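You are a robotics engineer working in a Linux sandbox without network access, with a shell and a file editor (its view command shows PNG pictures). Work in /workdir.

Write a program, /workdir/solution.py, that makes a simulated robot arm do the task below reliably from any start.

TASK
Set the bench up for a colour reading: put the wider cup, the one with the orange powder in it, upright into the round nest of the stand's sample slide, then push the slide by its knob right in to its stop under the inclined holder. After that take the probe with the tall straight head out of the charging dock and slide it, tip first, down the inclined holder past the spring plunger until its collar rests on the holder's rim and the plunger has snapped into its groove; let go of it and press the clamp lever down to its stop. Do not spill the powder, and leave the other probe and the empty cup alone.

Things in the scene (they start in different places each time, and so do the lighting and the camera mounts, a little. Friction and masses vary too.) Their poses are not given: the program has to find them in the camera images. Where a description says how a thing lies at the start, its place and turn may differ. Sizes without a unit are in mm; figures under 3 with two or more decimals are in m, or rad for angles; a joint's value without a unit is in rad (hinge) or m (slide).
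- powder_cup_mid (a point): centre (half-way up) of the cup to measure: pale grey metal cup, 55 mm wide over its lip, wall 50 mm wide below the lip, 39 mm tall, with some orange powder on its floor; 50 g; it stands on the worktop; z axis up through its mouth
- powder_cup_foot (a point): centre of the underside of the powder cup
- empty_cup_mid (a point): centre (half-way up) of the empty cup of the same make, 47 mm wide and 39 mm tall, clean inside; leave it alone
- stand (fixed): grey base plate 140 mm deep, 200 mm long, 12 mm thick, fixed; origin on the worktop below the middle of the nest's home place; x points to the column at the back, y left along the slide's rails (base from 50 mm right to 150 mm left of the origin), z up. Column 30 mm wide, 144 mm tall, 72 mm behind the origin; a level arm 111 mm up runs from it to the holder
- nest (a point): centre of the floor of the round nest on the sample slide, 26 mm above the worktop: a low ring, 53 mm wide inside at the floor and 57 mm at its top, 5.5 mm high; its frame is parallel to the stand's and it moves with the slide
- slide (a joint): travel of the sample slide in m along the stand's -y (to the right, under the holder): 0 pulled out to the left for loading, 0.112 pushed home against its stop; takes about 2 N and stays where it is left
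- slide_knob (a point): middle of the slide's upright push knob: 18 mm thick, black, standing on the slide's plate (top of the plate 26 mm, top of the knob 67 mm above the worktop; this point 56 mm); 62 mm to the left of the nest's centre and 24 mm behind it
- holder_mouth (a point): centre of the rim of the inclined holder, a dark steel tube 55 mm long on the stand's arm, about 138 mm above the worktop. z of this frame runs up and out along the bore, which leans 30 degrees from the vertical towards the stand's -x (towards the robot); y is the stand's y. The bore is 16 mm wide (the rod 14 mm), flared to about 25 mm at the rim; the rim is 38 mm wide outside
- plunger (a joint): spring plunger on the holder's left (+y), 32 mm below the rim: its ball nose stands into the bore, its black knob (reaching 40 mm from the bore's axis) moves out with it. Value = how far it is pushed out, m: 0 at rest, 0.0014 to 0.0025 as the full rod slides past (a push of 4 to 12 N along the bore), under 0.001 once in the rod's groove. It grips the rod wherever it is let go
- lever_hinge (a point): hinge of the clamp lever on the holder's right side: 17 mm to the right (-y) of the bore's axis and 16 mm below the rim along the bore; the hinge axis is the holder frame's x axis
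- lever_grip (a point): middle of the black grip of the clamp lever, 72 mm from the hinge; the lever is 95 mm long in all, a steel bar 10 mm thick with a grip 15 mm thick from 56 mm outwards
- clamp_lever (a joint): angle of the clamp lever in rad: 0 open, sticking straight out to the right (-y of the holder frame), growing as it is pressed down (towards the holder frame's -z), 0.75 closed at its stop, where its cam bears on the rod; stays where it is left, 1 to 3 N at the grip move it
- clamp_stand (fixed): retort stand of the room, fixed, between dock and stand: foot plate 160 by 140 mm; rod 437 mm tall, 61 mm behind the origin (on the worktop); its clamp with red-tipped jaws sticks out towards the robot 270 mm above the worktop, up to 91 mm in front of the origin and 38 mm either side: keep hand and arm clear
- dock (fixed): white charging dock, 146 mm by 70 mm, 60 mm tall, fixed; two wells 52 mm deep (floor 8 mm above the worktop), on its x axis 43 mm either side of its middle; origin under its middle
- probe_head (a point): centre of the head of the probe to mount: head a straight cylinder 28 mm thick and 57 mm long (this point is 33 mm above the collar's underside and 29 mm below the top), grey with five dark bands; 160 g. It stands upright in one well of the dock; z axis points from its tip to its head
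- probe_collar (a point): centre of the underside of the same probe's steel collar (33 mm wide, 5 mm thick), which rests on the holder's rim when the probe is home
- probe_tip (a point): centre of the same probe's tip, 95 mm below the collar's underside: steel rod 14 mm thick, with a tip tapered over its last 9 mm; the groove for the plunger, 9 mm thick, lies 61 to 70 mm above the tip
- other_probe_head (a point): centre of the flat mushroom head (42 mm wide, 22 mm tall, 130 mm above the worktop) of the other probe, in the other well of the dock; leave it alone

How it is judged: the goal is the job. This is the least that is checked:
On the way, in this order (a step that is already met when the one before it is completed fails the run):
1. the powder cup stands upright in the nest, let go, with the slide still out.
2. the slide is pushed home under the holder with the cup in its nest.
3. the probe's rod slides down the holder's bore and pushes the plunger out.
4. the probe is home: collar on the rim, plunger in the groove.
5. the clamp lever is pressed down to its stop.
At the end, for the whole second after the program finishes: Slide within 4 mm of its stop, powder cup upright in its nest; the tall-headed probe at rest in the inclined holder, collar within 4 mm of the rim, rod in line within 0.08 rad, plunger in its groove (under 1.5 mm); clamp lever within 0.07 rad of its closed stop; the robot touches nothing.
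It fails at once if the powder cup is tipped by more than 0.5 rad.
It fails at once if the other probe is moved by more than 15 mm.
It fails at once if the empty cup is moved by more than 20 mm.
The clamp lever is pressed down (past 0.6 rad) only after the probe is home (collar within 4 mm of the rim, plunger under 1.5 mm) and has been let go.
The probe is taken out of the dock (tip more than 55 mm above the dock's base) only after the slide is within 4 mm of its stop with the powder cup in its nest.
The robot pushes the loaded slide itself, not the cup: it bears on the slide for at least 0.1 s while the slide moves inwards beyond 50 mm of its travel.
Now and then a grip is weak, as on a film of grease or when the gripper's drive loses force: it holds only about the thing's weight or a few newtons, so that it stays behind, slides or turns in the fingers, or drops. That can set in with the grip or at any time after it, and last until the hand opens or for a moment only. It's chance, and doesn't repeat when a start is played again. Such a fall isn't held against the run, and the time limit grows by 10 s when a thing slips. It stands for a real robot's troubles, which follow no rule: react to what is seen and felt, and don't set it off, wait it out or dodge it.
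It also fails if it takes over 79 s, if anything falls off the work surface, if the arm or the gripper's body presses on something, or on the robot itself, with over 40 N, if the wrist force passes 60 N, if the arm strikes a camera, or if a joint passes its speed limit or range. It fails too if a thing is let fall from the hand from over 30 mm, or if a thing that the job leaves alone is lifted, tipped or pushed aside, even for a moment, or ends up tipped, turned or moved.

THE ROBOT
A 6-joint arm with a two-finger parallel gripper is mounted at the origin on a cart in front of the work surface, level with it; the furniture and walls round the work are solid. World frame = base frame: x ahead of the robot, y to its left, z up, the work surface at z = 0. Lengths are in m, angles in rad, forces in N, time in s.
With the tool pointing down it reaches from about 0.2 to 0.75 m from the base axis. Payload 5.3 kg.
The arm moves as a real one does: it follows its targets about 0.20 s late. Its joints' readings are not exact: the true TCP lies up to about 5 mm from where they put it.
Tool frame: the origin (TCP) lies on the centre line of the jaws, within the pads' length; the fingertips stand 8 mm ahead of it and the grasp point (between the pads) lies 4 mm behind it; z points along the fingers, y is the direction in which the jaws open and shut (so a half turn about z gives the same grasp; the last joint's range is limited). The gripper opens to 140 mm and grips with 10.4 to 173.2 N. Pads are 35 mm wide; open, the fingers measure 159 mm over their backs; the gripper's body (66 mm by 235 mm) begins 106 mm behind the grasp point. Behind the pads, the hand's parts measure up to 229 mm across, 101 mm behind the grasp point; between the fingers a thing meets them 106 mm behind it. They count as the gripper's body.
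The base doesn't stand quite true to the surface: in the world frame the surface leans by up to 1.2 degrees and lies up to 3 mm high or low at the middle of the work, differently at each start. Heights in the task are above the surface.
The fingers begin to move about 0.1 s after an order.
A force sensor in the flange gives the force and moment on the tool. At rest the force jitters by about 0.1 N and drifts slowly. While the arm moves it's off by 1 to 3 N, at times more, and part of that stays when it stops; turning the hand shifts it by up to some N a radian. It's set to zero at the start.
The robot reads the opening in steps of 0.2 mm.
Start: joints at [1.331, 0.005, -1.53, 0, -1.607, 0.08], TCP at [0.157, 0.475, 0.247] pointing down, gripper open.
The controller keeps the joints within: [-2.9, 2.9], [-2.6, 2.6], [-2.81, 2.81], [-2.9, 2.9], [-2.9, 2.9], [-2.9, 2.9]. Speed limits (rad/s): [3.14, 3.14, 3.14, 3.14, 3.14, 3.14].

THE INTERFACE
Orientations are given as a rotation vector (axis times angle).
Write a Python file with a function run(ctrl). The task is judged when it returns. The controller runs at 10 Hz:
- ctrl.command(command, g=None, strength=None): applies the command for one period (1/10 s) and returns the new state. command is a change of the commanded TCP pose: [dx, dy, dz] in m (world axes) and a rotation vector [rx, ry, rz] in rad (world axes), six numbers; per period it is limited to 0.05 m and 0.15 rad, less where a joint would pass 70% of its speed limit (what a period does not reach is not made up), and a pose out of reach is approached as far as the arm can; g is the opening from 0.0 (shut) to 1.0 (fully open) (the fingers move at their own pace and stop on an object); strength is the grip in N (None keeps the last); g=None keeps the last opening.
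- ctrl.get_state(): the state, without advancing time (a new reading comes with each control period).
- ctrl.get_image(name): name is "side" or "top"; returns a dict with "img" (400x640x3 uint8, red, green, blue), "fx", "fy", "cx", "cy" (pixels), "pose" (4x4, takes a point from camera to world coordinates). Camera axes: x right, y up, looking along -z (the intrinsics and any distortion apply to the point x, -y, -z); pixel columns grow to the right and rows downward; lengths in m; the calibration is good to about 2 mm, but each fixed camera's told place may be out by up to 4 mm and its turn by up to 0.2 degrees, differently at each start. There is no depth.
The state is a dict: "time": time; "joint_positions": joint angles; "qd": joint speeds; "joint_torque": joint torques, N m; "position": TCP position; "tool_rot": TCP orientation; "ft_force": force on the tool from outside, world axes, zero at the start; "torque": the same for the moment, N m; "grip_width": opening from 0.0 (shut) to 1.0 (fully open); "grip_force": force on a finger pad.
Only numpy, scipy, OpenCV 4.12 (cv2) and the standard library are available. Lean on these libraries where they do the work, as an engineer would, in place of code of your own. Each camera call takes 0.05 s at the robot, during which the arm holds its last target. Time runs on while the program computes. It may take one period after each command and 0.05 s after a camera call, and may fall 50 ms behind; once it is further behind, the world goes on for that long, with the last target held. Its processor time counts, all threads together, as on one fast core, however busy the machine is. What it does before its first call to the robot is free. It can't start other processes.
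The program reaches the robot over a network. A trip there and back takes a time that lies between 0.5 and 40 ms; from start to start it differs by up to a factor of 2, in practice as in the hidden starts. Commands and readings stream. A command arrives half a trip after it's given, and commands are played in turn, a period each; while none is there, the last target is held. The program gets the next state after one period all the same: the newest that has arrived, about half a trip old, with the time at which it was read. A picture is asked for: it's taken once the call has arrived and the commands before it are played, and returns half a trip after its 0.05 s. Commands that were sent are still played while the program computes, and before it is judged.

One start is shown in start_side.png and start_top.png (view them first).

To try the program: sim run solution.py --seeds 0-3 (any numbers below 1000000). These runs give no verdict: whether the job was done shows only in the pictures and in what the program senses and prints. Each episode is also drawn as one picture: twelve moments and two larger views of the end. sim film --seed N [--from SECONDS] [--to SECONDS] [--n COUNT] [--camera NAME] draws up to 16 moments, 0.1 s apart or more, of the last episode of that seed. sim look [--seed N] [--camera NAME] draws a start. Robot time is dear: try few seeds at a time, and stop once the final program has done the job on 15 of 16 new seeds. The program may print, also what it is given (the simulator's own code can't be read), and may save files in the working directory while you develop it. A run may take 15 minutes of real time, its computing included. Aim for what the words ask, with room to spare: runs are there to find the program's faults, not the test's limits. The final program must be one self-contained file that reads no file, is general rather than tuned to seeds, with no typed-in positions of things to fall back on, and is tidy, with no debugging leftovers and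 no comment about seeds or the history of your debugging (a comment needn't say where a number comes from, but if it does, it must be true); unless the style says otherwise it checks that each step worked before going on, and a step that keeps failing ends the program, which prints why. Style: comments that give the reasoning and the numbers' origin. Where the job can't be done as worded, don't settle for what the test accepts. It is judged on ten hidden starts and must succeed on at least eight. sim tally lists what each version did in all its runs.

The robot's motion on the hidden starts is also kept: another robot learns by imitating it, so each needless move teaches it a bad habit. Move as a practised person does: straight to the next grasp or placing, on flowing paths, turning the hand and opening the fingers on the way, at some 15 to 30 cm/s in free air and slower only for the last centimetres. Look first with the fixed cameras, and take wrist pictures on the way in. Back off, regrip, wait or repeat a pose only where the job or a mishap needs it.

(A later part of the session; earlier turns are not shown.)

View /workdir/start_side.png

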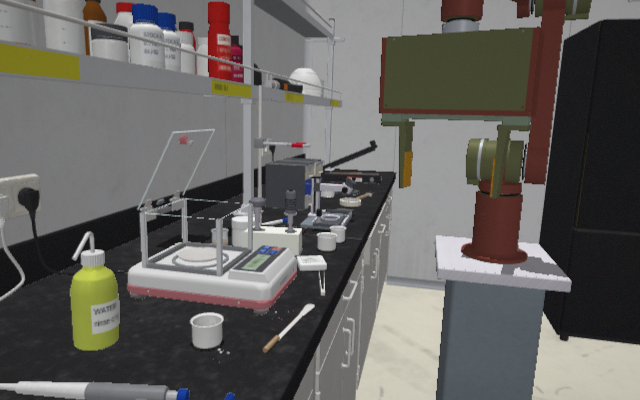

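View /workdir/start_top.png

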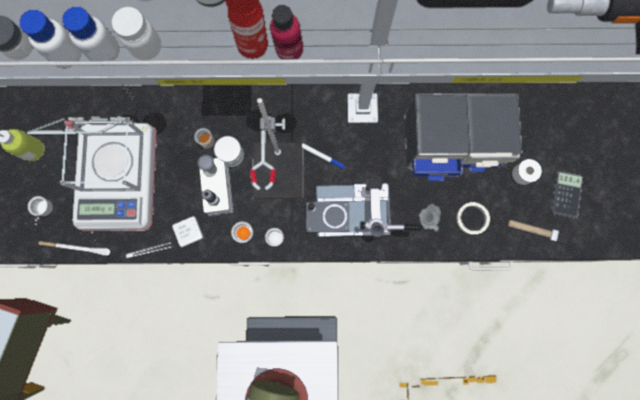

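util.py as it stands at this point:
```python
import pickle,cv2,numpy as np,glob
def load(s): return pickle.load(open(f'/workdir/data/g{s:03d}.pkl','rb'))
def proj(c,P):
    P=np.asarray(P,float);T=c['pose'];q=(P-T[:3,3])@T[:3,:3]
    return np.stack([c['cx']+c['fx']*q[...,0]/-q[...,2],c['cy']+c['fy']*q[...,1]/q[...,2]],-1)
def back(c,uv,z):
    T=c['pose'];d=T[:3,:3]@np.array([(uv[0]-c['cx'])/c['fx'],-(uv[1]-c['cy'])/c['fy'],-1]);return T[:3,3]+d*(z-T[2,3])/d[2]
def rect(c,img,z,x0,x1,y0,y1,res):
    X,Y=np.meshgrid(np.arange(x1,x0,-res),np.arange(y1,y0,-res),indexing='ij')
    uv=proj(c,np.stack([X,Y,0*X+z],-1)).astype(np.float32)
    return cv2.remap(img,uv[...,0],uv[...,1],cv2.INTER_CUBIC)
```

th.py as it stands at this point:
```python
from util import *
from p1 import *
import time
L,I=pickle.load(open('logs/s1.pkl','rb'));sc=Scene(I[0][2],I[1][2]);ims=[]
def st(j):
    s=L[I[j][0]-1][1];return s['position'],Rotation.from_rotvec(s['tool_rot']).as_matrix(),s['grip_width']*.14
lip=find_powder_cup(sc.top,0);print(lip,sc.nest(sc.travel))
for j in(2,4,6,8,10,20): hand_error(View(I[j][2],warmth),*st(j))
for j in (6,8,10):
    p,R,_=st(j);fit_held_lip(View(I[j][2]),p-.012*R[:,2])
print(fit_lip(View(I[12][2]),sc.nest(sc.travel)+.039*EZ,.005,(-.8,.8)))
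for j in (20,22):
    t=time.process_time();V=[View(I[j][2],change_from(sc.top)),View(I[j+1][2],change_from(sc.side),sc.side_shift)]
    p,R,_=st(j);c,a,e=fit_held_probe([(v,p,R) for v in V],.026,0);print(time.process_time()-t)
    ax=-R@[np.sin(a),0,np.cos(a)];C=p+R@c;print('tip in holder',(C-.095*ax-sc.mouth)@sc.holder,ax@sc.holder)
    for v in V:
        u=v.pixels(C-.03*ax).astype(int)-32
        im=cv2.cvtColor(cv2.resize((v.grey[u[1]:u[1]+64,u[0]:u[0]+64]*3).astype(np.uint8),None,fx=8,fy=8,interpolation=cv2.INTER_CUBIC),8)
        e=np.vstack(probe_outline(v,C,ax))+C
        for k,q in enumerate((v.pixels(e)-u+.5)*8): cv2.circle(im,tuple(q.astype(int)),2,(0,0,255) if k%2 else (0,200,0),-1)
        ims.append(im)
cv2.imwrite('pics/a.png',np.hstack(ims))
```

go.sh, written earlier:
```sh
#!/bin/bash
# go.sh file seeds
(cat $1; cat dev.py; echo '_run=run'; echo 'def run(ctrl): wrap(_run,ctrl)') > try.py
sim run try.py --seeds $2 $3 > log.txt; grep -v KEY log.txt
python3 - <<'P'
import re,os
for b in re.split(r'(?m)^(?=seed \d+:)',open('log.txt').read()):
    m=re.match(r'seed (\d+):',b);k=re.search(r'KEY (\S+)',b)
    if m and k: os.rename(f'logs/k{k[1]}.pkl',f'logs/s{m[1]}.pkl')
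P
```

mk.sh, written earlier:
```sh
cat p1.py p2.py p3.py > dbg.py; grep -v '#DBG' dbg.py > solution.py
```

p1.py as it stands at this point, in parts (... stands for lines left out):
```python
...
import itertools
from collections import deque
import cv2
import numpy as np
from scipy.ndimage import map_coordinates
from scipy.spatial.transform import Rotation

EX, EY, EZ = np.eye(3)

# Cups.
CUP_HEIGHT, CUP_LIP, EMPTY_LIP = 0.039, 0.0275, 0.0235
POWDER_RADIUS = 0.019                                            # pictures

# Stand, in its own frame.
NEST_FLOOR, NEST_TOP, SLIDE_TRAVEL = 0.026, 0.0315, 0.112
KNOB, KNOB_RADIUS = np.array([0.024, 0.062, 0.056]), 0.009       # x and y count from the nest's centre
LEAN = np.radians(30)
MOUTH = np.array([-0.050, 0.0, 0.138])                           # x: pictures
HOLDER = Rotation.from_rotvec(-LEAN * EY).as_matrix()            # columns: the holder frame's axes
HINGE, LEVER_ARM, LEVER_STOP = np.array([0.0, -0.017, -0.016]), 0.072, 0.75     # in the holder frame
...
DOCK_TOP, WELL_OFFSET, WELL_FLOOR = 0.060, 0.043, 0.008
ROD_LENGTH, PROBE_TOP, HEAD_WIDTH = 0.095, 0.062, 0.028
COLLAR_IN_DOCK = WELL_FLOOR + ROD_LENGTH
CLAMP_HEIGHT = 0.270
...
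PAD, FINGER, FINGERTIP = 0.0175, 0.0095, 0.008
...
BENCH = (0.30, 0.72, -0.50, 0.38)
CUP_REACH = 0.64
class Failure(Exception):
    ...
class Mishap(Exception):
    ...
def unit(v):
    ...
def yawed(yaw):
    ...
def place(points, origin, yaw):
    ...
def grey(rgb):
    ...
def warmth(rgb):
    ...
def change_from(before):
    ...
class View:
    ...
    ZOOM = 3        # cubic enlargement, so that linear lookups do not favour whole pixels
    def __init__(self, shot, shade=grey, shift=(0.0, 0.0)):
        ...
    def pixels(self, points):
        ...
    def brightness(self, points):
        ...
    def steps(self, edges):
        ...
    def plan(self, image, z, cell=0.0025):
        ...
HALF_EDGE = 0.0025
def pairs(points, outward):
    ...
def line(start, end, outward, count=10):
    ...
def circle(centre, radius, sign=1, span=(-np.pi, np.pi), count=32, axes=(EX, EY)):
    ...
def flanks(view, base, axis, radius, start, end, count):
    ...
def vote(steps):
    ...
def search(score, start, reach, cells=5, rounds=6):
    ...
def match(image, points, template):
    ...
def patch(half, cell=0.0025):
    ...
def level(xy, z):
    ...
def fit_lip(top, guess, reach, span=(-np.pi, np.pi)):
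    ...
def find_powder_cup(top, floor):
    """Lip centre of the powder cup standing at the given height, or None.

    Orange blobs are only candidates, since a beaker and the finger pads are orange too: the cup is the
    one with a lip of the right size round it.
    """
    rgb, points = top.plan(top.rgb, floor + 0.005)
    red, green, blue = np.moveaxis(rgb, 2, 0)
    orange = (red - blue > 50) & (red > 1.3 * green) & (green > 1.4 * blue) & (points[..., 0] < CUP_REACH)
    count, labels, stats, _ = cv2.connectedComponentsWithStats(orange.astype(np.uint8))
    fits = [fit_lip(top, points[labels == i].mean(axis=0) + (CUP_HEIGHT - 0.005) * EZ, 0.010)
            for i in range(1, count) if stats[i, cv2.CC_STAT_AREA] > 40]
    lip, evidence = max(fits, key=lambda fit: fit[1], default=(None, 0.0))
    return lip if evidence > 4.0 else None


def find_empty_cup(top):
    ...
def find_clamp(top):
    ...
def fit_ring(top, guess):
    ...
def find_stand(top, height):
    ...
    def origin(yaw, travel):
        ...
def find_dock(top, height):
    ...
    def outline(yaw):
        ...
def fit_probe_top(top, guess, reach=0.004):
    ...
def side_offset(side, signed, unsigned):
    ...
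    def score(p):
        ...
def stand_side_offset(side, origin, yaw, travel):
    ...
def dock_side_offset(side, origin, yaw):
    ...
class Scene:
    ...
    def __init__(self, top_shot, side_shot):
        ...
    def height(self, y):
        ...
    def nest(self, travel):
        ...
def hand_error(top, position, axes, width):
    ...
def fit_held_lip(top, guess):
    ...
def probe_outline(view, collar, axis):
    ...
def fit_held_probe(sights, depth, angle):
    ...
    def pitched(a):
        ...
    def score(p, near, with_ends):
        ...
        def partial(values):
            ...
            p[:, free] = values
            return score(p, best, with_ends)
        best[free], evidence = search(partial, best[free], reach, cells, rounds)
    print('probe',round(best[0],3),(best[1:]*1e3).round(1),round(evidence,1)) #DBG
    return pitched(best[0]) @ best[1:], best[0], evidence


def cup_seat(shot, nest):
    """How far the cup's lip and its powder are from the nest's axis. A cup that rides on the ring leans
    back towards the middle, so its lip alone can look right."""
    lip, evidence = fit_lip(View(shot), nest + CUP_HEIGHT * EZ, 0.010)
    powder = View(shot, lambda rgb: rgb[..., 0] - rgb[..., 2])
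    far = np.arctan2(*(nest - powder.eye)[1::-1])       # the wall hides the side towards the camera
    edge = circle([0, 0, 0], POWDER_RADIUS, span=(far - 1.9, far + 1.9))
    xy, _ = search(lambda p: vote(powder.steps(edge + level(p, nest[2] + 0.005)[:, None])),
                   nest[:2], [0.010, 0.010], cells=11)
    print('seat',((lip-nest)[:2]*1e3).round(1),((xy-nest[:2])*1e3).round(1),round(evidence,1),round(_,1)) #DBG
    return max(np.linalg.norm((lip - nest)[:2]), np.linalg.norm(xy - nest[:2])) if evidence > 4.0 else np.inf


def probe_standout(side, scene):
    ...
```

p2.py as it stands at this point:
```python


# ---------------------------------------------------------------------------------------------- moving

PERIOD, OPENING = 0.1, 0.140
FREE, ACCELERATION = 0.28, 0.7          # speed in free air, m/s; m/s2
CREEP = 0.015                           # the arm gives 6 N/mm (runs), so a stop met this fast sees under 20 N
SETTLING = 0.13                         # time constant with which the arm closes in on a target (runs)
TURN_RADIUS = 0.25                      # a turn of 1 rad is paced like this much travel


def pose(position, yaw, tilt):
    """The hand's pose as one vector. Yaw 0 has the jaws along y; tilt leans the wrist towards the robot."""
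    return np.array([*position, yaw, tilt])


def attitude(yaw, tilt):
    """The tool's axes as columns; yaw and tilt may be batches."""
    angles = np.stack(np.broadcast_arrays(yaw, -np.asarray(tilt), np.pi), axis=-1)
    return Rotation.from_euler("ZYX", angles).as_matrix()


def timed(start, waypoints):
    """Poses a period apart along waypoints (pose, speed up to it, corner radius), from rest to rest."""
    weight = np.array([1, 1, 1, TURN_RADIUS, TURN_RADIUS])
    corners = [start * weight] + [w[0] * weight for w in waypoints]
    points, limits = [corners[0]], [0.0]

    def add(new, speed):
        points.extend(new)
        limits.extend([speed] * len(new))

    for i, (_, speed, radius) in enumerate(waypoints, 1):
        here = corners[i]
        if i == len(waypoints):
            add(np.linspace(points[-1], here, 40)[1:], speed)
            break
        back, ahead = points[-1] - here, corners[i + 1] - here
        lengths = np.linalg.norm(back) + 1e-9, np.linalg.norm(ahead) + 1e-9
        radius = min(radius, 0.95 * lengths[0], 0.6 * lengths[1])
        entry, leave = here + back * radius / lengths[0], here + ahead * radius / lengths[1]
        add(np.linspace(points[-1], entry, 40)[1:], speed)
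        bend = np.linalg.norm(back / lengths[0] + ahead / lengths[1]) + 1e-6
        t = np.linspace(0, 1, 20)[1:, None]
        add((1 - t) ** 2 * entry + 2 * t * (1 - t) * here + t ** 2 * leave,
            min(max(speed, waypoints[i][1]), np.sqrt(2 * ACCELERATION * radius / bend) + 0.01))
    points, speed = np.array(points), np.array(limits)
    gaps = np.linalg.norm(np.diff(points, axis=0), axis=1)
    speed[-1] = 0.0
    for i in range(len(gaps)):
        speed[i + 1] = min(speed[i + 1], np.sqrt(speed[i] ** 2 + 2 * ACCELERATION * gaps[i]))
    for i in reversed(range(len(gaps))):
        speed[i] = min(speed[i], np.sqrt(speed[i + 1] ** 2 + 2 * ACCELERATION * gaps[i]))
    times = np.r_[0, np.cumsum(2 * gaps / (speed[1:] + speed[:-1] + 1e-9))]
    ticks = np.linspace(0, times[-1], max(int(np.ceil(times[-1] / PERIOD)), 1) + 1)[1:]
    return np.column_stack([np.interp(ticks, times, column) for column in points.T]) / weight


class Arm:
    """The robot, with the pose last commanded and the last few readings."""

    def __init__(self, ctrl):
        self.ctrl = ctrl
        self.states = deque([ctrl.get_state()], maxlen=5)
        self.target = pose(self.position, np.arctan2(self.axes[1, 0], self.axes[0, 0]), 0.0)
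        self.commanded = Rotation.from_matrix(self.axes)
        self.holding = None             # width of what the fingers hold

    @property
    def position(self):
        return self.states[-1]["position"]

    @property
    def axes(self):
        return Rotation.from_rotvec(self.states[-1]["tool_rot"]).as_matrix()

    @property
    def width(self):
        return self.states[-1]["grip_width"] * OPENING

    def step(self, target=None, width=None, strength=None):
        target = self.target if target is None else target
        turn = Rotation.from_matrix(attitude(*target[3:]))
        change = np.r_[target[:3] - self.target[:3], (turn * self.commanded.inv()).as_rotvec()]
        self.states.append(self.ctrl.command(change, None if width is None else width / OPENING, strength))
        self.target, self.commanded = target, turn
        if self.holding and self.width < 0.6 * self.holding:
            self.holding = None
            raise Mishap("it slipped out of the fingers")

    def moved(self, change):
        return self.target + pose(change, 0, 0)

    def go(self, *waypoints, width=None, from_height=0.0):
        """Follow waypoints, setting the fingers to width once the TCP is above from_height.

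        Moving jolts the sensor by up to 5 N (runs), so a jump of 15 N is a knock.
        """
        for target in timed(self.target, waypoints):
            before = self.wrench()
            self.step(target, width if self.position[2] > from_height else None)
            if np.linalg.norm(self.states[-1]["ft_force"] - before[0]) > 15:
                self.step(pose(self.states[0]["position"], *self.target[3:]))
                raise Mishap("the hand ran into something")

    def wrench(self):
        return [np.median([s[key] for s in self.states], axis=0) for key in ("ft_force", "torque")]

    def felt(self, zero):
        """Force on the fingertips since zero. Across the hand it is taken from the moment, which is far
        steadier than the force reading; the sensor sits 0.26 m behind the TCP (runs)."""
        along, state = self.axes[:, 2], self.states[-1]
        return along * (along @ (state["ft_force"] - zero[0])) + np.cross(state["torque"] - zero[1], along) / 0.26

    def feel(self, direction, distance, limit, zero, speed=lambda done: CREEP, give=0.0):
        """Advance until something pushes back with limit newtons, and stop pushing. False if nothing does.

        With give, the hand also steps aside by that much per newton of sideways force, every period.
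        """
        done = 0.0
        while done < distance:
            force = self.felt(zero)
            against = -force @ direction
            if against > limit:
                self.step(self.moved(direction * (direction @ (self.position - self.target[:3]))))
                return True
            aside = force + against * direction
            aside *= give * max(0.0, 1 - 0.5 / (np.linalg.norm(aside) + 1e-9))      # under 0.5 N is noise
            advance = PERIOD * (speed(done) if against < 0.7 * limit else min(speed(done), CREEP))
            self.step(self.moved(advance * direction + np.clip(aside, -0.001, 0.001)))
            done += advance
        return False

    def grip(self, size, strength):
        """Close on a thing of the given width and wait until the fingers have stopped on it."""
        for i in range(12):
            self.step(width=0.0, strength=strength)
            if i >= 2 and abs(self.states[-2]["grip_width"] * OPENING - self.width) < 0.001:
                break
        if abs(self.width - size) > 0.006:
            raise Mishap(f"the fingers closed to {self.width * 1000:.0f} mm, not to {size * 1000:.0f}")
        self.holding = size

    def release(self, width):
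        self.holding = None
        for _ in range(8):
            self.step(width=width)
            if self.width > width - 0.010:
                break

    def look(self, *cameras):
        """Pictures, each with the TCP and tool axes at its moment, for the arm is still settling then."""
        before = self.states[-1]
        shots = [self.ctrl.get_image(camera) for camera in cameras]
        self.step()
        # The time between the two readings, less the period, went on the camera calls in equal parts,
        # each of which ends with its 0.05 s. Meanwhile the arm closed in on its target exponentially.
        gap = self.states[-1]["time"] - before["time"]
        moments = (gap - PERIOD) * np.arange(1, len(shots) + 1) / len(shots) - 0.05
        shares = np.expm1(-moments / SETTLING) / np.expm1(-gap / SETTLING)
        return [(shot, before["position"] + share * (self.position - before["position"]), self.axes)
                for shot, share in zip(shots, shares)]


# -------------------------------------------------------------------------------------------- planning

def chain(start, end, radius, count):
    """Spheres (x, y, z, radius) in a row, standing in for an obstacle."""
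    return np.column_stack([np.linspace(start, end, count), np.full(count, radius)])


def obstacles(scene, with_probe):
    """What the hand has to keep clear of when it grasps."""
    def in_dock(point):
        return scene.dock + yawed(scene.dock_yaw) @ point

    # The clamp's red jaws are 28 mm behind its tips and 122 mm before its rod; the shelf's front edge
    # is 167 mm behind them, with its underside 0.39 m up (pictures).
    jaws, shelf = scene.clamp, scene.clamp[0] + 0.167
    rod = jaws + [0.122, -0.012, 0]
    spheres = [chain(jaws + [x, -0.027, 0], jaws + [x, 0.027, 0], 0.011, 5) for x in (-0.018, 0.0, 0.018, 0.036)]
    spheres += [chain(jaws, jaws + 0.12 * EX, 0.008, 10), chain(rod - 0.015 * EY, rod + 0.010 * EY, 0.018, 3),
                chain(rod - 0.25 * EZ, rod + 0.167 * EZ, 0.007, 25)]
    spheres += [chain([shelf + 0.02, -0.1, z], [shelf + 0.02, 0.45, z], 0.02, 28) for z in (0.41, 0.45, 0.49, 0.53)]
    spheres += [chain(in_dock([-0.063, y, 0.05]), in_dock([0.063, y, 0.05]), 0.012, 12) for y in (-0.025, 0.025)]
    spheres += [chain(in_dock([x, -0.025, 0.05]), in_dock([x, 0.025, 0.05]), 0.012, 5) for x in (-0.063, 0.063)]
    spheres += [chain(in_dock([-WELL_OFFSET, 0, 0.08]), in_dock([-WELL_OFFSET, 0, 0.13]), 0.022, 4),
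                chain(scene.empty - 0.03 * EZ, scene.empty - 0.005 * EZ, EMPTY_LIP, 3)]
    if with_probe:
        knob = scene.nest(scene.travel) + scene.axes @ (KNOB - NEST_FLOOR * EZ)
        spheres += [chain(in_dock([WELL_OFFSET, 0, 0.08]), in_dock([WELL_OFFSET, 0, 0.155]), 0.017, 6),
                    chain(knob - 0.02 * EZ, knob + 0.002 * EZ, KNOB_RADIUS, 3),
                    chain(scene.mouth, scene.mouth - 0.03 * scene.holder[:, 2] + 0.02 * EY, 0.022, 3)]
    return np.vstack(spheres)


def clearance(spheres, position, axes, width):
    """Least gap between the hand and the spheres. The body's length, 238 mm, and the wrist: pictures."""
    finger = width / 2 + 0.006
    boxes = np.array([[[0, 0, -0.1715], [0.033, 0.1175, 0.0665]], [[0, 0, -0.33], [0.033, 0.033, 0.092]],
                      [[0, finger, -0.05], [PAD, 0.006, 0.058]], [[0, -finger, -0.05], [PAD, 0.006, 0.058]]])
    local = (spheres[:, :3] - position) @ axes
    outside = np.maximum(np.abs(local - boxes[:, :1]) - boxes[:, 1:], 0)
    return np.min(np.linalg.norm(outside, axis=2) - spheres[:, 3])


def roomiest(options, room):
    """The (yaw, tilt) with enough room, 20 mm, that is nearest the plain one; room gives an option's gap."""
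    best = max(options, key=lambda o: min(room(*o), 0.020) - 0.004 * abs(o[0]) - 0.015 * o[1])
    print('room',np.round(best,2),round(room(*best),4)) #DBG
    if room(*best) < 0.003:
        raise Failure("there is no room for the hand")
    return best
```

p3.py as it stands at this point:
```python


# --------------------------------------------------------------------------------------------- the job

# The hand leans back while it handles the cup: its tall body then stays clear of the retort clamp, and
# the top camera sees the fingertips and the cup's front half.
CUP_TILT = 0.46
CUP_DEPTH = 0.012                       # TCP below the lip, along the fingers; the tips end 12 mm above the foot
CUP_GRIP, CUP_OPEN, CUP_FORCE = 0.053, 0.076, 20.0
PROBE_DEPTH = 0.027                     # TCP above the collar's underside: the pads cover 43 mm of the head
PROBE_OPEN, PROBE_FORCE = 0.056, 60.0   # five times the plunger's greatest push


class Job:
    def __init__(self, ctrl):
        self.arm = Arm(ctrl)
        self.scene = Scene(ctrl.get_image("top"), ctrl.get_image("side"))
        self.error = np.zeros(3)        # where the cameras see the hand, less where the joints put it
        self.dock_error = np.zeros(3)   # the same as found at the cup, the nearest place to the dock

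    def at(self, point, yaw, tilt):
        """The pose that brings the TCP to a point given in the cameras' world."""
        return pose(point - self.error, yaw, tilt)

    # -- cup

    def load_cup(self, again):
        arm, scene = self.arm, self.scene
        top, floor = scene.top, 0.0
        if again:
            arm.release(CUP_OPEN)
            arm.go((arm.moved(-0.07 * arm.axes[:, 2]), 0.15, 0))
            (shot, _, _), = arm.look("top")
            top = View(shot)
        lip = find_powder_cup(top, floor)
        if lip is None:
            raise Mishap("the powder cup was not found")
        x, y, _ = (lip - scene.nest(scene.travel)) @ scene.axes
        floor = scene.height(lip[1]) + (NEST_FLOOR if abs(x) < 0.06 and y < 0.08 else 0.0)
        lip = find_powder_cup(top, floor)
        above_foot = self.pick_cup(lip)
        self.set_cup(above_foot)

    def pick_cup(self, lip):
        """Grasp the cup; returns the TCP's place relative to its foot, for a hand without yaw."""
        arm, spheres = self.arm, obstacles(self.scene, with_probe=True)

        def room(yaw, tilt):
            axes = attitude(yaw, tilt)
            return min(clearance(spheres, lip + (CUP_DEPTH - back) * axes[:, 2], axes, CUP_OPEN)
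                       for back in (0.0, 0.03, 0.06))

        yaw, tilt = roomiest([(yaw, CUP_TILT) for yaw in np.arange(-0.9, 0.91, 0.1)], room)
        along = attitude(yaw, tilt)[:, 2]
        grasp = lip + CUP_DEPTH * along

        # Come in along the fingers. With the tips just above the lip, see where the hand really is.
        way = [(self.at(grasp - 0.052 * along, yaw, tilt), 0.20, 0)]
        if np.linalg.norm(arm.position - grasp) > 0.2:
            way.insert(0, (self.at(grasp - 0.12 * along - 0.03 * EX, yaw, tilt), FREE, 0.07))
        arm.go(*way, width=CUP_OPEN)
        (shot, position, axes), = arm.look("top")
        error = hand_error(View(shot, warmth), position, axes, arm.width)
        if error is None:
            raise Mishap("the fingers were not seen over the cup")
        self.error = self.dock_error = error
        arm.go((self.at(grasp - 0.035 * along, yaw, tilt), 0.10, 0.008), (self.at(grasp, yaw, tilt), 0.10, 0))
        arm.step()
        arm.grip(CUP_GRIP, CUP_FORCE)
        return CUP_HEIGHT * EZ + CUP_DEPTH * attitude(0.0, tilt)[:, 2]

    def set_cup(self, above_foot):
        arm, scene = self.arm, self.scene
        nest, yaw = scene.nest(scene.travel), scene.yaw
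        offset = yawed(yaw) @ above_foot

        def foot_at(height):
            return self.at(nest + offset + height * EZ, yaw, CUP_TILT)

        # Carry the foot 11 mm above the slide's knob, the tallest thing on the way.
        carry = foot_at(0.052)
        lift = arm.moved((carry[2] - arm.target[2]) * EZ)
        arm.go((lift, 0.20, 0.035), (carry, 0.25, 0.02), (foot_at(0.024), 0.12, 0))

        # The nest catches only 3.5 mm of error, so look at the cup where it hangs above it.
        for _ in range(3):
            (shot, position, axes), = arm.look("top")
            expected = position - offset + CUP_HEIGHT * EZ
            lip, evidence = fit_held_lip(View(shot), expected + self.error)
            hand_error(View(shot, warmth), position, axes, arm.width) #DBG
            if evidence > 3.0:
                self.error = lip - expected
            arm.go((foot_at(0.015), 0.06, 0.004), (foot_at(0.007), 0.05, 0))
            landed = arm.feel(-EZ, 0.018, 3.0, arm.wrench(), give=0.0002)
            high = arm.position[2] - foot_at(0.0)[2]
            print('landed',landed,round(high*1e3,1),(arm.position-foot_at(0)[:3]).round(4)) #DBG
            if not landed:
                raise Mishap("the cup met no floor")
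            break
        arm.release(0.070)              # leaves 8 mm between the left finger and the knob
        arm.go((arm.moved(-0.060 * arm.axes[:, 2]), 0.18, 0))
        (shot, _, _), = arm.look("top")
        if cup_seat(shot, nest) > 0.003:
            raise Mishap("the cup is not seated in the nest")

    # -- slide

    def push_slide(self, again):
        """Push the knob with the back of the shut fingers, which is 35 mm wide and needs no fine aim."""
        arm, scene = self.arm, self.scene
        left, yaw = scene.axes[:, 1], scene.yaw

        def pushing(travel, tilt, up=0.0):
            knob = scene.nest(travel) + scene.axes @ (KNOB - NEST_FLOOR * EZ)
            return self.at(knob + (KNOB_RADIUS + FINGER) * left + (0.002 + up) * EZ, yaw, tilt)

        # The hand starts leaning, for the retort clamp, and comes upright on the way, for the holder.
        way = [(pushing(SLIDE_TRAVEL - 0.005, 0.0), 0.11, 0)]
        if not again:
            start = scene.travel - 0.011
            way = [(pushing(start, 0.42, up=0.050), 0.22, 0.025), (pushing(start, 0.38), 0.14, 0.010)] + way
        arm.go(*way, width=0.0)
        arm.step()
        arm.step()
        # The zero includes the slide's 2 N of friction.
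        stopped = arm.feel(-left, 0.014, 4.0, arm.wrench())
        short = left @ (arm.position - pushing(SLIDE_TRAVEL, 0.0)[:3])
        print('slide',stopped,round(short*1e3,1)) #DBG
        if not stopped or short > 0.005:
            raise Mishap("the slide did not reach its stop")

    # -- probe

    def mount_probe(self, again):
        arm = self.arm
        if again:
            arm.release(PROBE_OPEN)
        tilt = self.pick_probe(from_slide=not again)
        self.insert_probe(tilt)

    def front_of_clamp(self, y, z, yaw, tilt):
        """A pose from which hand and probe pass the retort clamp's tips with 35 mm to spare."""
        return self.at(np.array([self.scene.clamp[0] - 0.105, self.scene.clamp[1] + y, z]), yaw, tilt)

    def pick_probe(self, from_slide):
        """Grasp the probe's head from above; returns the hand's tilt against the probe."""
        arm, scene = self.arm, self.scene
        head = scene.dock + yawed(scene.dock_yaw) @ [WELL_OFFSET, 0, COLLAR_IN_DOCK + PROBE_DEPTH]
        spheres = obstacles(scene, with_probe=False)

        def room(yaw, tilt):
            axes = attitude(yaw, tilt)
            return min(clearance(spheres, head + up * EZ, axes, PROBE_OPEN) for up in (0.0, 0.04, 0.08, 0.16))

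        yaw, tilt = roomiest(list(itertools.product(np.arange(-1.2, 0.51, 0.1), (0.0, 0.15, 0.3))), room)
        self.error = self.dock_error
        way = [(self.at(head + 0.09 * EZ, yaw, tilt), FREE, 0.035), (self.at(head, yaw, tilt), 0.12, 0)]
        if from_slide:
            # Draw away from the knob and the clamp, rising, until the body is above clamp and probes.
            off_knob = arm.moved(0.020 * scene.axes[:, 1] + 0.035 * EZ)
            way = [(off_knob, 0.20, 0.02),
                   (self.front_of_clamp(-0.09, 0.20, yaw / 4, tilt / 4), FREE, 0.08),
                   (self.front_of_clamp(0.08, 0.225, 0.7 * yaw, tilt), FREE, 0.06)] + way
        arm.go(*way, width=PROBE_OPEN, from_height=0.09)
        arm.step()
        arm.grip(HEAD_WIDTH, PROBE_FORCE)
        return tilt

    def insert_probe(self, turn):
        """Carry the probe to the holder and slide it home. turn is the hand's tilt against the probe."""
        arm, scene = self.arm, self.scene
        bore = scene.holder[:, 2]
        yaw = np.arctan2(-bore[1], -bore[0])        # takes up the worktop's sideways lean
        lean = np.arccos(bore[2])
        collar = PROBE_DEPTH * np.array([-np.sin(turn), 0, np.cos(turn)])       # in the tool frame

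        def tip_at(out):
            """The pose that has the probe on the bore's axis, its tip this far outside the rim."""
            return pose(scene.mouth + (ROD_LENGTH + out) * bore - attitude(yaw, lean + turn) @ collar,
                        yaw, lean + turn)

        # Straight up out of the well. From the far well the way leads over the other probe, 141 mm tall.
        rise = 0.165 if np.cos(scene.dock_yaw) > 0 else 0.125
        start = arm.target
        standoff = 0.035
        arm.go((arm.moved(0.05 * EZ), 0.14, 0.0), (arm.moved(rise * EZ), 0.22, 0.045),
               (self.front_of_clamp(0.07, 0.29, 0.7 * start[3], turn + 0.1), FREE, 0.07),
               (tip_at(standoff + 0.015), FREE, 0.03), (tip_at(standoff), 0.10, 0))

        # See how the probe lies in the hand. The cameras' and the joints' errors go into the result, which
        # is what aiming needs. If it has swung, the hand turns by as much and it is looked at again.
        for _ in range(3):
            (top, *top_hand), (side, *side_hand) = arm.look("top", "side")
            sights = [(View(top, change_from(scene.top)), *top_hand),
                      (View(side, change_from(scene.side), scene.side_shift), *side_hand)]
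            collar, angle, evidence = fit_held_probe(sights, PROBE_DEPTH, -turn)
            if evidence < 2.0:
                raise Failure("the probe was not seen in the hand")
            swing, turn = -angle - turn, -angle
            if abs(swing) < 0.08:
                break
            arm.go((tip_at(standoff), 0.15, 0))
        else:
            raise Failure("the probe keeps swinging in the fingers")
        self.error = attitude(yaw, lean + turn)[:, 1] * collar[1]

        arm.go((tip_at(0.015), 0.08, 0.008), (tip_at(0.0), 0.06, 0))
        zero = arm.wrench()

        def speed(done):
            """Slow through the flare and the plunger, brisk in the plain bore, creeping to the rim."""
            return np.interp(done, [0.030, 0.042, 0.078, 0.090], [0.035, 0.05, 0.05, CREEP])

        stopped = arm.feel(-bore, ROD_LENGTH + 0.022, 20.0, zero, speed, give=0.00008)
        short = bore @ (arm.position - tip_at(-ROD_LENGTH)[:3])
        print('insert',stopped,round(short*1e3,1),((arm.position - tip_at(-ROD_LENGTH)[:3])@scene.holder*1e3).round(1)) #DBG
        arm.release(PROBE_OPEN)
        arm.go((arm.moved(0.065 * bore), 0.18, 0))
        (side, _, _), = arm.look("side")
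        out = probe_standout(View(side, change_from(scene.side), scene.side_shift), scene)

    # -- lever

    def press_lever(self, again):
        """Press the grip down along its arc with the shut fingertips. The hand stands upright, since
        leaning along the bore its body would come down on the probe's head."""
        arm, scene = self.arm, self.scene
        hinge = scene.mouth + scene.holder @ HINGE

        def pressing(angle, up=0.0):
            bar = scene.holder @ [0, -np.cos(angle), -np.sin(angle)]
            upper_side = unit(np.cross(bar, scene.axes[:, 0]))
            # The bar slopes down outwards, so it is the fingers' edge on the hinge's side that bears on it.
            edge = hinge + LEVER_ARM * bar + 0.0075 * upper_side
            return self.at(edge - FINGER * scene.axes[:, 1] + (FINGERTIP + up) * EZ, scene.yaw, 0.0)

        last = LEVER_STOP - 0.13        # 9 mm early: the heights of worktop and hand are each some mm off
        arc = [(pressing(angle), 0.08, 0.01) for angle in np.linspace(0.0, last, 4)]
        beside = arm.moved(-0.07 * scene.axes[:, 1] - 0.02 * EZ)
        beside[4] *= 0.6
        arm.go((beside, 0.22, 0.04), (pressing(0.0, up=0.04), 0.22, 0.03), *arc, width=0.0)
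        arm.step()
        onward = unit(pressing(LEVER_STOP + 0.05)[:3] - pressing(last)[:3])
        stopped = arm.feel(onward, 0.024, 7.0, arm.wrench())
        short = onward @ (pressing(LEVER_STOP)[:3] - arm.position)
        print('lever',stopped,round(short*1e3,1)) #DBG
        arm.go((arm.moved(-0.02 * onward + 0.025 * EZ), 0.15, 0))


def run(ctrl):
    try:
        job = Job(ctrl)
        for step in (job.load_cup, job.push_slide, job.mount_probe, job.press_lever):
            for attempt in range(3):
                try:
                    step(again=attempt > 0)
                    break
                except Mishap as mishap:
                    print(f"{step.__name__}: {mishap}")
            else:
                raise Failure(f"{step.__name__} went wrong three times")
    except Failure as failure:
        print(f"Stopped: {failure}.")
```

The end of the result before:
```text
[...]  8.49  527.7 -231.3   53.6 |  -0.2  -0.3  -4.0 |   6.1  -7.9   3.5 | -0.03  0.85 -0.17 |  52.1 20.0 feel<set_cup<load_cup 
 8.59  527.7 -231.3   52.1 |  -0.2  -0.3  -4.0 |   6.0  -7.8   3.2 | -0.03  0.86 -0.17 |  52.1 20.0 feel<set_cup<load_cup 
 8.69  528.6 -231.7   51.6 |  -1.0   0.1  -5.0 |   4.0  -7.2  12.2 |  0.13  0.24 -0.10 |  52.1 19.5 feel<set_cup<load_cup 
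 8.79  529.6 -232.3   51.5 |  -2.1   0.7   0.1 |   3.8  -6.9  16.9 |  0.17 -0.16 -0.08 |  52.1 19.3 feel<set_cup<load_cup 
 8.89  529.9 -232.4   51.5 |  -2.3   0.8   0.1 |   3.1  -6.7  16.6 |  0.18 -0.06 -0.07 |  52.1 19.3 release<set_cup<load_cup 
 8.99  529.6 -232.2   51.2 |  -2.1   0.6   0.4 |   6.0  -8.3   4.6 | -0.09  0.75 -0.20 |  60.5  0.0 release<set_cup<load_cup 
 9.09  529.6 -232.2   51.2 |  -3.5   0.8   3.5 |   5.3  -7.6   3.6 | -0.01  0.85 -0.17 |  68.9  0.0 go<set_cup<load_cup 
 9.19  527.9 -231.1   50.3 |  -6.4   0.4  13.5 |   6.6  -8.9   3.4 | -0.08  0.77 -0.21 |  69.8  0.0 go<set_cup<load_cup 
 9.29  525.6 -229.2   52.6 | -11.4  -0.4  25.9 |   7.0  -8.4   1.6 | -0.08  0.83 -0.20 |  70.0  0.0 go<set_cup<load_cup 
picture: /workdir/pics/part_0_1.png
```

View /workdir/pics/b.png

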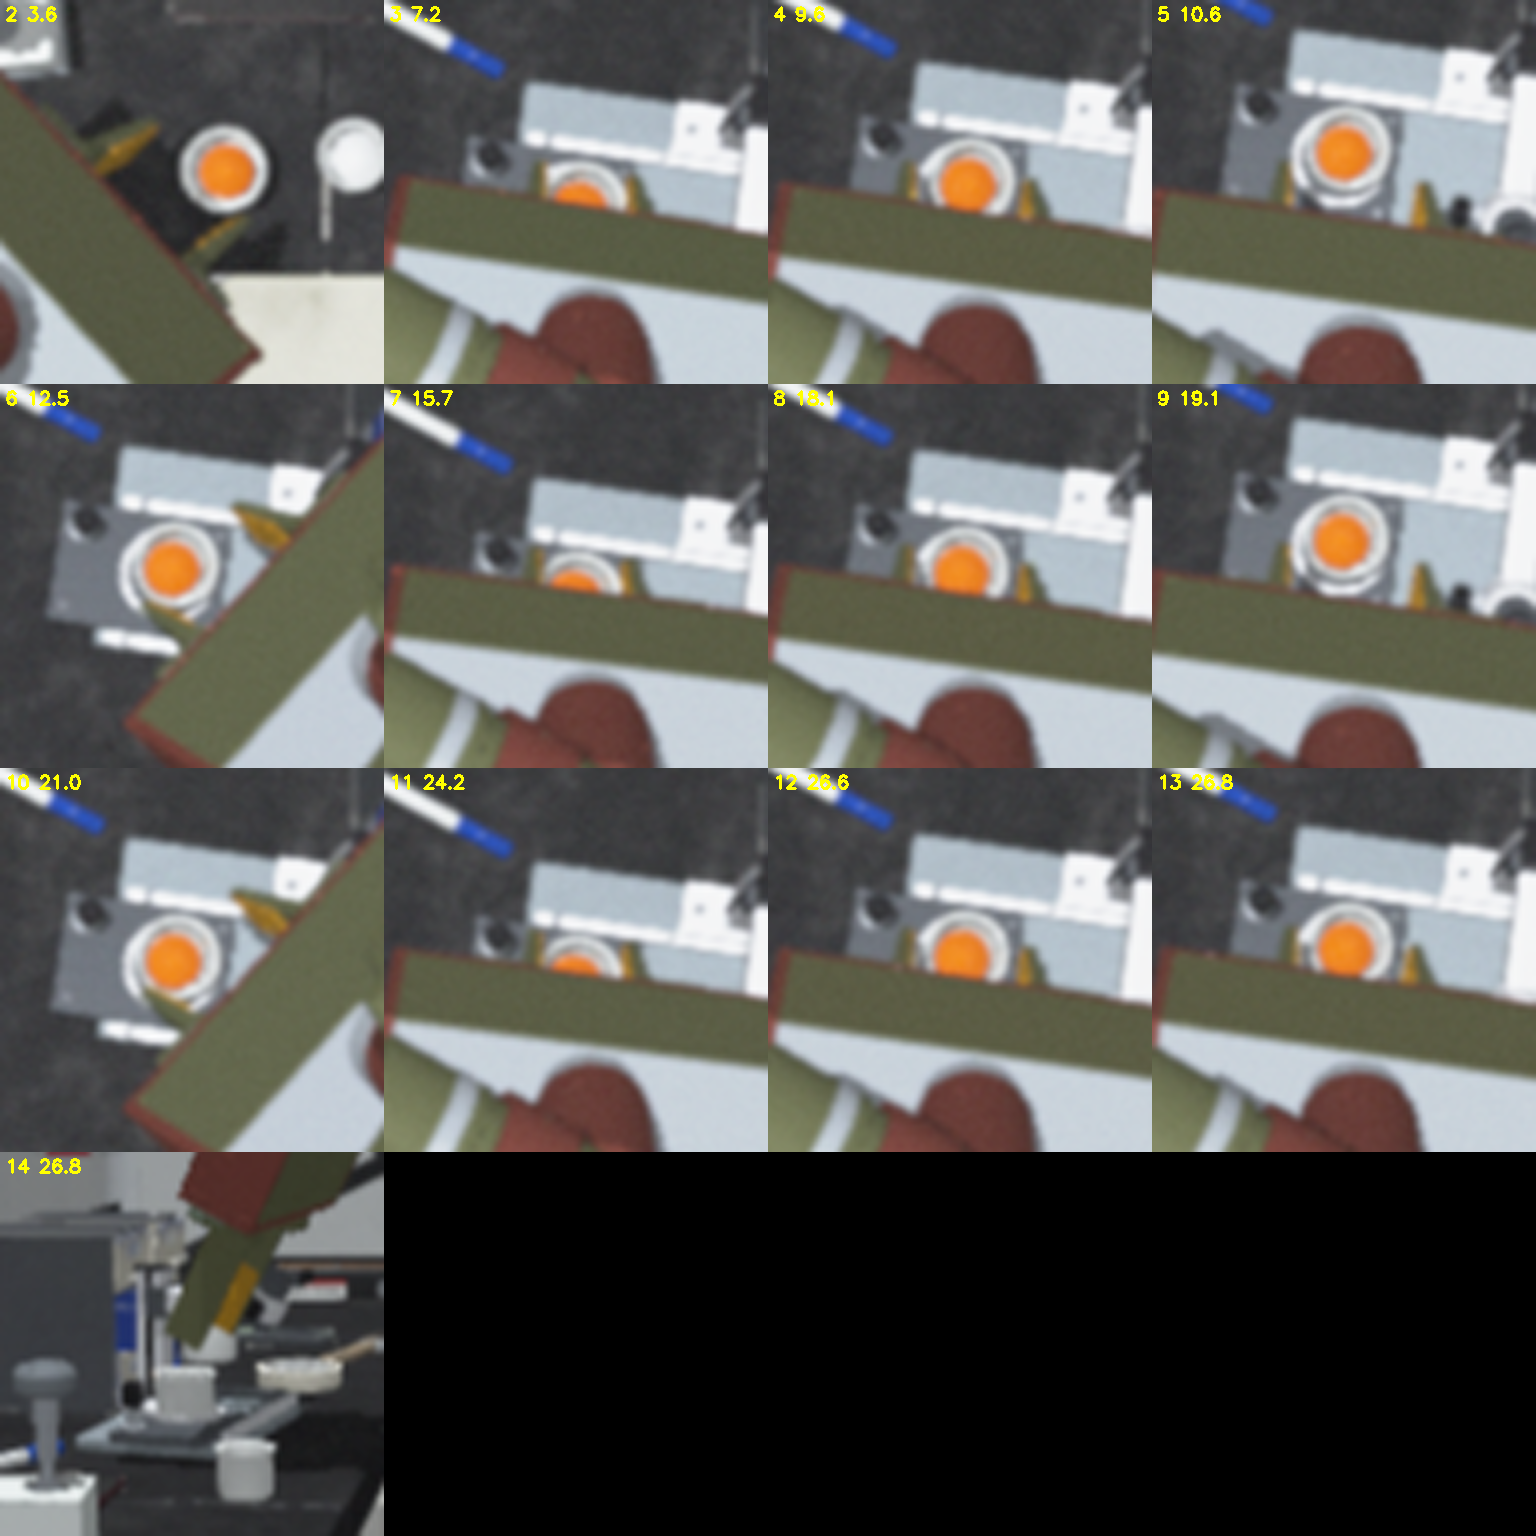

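```bash
cd /workdir; cat > th.py <<'E'
from util import *
import p1
from p1 import *
ims=[]
def show(v,img,e,c,z=12,h=20):
    u=v.pixels(c).astype(int)-h
    im=cv2.resize(np.ascontiguousarray(img[u[1]:u[1]+2*h,u[0]:u[0]+2*h,::-1]),None,fx=z,fy=z,interpolation=cv2.INTER_CUBIC)
    for q in (v.pixels((e[::2]+e[1::2])/2)-u+.5)*z: cv2.circle(im,tuple(q.astype(int)),2,(255,0,0),-1)
    ims.append(im)
orig=View.steps
def spy(s,e):
    global last
    r=orig(s,e);last=e[np.argmax(vote(r))] if e.ndim==3 else e;return r
View.steps=spy
for sd,js in((0,(2,3,6,13)),(1,(2,3,4))):
  L,I=pickle.load(open(f'logs/s{sd}.pkl','rb'));sc=Scene(I[0][2],I[1][2])
  for j in js:
    a=L[I[j][0]-1][1];b=L[min(I[j][0],len(L)-1)][1];p=.6*a['position']+.4*b['position'];R=Rotation.from_rotvec(b['tool_rot']).as_matrix()
    v=View(I[j][2],warmth);hand_error(v,p,R,b['grip_width']*.14);show(v,I[j][2]['img'],last,p)
  if sd==0:
    n=sc.nest(sc.travel)
    fit_ring(sc.top,n+.0055*EZ);show(sc.top,I[0][2]['img'],last,n)
    for j in(4,5):
      cup_seat(I[j][2],n);e=last;v=View(I[j][2]);fit_lip(v,n+.039*EZ,.01);show(v,I[j][2]['img'],np.vstack([e,last]),n)
    l=find_powder_cup(sc.top,sc.height(.028));cup_seat(I[0][2],l-.039*EZ);e=last;fit_lip(sc.top,l,.01);show(sc.top,I[0][2]['img'],np.vstack([e,last]),l)
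while len(ims)%4: ims.append(0*ims[0])
cv2.imwrite('pics/a.png',np.vstack([np.hstack(ims[i:i+4]) for i in range(0,len(ims),4)]))
E
python3 th.py
```

View /workdir/pics/a.png

```text
hand [3.9 4.7] 5.9
hand [ 2.1 -0.8] 7.1
hand [ 2.9 -6.4] 6.6
hand [ 2.2 -0.8] 7.5
seat [ 3.4 -1.7] [ 2.9 -1.5] 5.8 11.4
seat [ 2.8 -1.7] [ 3.  -1.4] 6.4 11.3
seat [0. 0.] [0.  1.2] 9.8 11.4
hand [-2.1  2.9] 6.6
hand [-3.   1.1] 7.0
hand [-3.7  1.7] 7.7
numpy/_core/fromnumeric.py:3860: RuntimeWarning: Mean of empty slice.
  return _methods._mean(a, axis=axis, dtype=dtype,
numpy/_core/_methods.py:136: RuntimeWarning: invalid value encountered in divide
  ret = um.true_divide(
```

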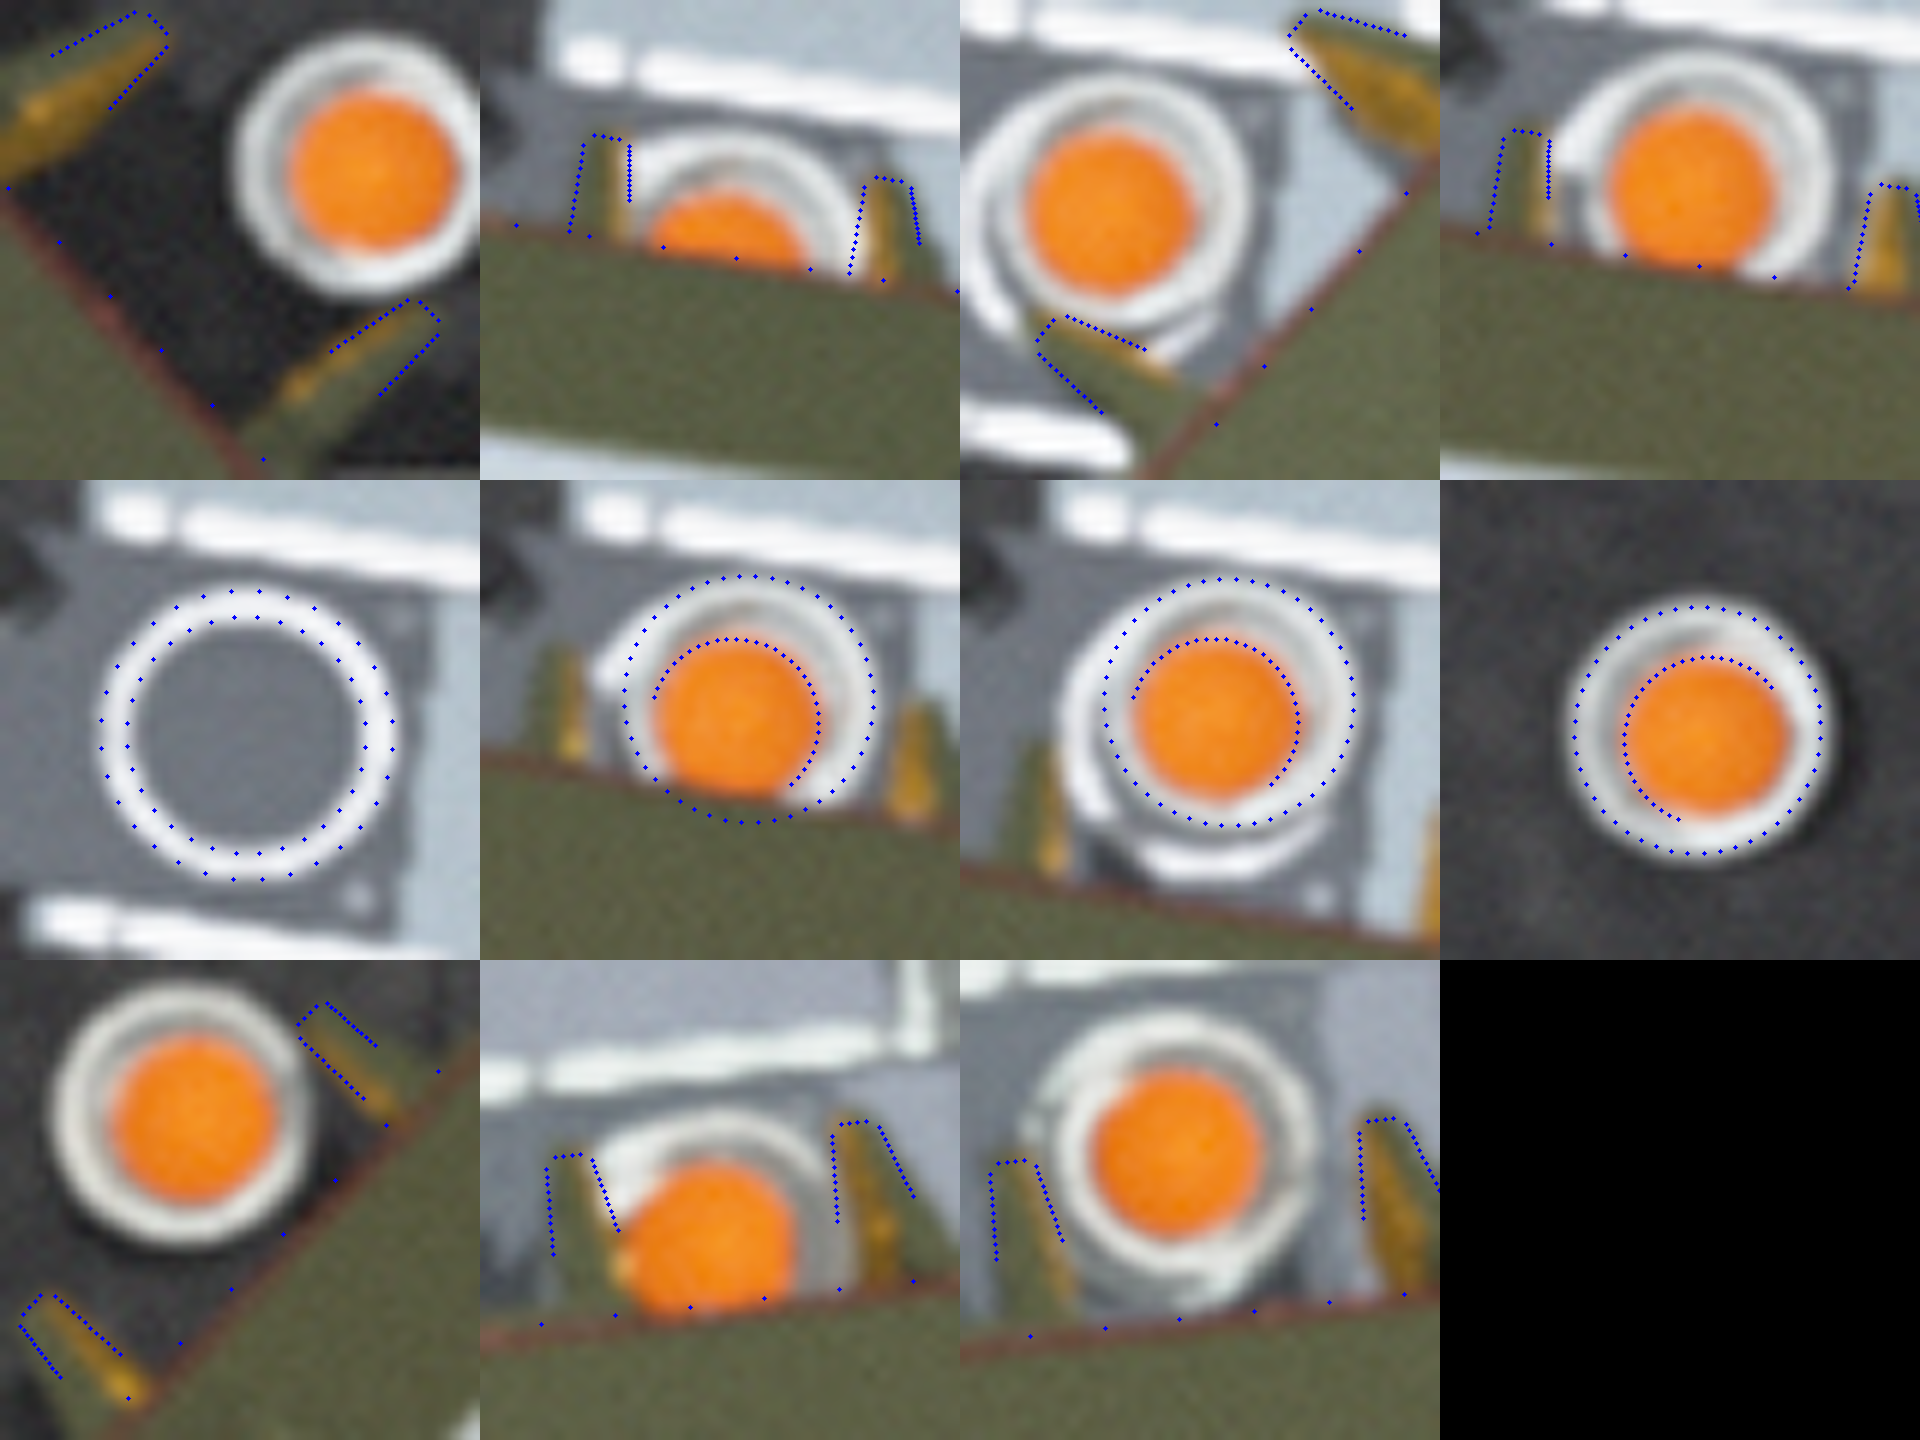

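```bash
cd /workdir; python3 - <<'E'
def sub(f,*prs):
    s=open(f).read()
    for a,b in prs:
        assert a in s,a
        s=s.replace(a,b)
    open(f,'w').write(s)
open('ed.py','w').write('''def sub(f,*prs):
    s=open(f).read()
    for a,b in prs:
        assert a in s,a
        s=s.replace(a,b)
    open(f,'w').write(s)
''')
sub('p1.py',('POWDER_RADIUS = 0.019 ','POWDER_RADIUS = 0.020 '),
('''def cup_seat(shot, nest):
    """How far the cup's lip and its powder are from the nest's axis. A cup that rides on the ring leans
    back towards the middle, so its lip alone can look right."""''','''def cup_is_seated(shot, nest):
    """Seated, the cup is within 3 mm of the nest's middle (runs). Riding on the 5.5 mm ring it is further
    out and leans, which puts its lip 4 mm to the side of its powder."""'''),
('''    return max(np.linalg.norm((lip - nest)[:2]), np.linalg.norm(xy - nest[:2])) if evidence > 4.0 else np.inf''',
'''    return evidence > 4.0 and np.linalg.norm(xy - nest[:2]) < 0.0045 and np.linalg.norm(xy - lip[:2]) < 0.003'''),
('''    orange = (red - blue''','''    orange = (red - blue'''))
sub('p2.py',('''            before = self.wrench()
''','''            before, heading = self.wrench()[0], unit(target[:3] - self.position + 1e-9)
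'''),('''np.linalg.norm(self.states[-1]["ft_force"] - before[0]) > 15:''','''(before - self.states[-1]["ft_force"]) @ heading > 15:'''),
('so a jump of 15 N is a knock','so 15 N against the motion is a knock'),
('''                self.step(self.moved(direction * (direction @ (self.position - self.target[:3]))))
''','''                self.step(self.moved(direction * (direction @ (self.position - self.target[:3]) - 0.001)))
                self.step()
'''),
('with enough room, 20 mm,','with enough room, 15 mm,'),('min(room(*o), 0.020)','min(room(*o), 0.015)'))
sub('p3.py',('cup_seat(shot, nest) > 0.003','not cup_is_seated(shot, nest)'))
E
sh mk.sh; ./go.sh dbg.py 0-1 --film
```

```text
seed 0: stopped at 23.72 s: the force at the wrist passed 60 N (23.72 s, 0.16 s of it while the program computed)
  peaks (forces smoothed over 0.04 s; joint_speed as a share of its limit): {'wrist_N': 60.28, 'joint_speed': 0.31}
  printed:
    room [-0.    0.46] 0.0148
    hand [3.6 1.7] 7.3
    lip [-0.9 -1.7] 6.4
    hand [ 2.6 -1.1] 7.6
    landed True 2.3 [ 0.0017 -0.0006  0.0023]
    seat [3.6 0.7] [2.4 1. ] 5.7 10.8
    slide True 1.6
    room [0. 0.] 0.0237
    probe -0.03 [ 3.4 -0.4 30.2] 5.0
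seed 1: stopped at 24.17 s: the force at the wrist passed 60 N (24.17 s, 0.17 s of it while the program computed)
  peaks (forces smoothed over 0.04 s; joint_speed as a share of its limit): {'wrist_N': 65.28, 'joint_speed': 0.35}
  printed:
    room [0.1  0.46] 0.0165
    hand [-0.6  4.5] 6.9
    lip [0.2 0.6] 6.5
    hand [-3.3  2. ] 7.1
    landed True 0.9 [ 0.0017 -0.0007  0.0009]
    seat [ 1.1 -2.8] [ 0.7 -2.7] 6.3 10.7
    slide True 1.2
    room [0. 0.] 0.0184
    probe -0.008 [-3.5 -3.9 26.8] 4.7
    insert True 0.8 [-1.9  2.1  0.8]
    mount_probe: the hand ran into something
    room [0. 0.] 0.0184
seed 0 drawn, picture: /workdir/pics/film_28_0.png
seed 1 drawn, picture: /workdir/pics/film_28_1.png
2 run
```

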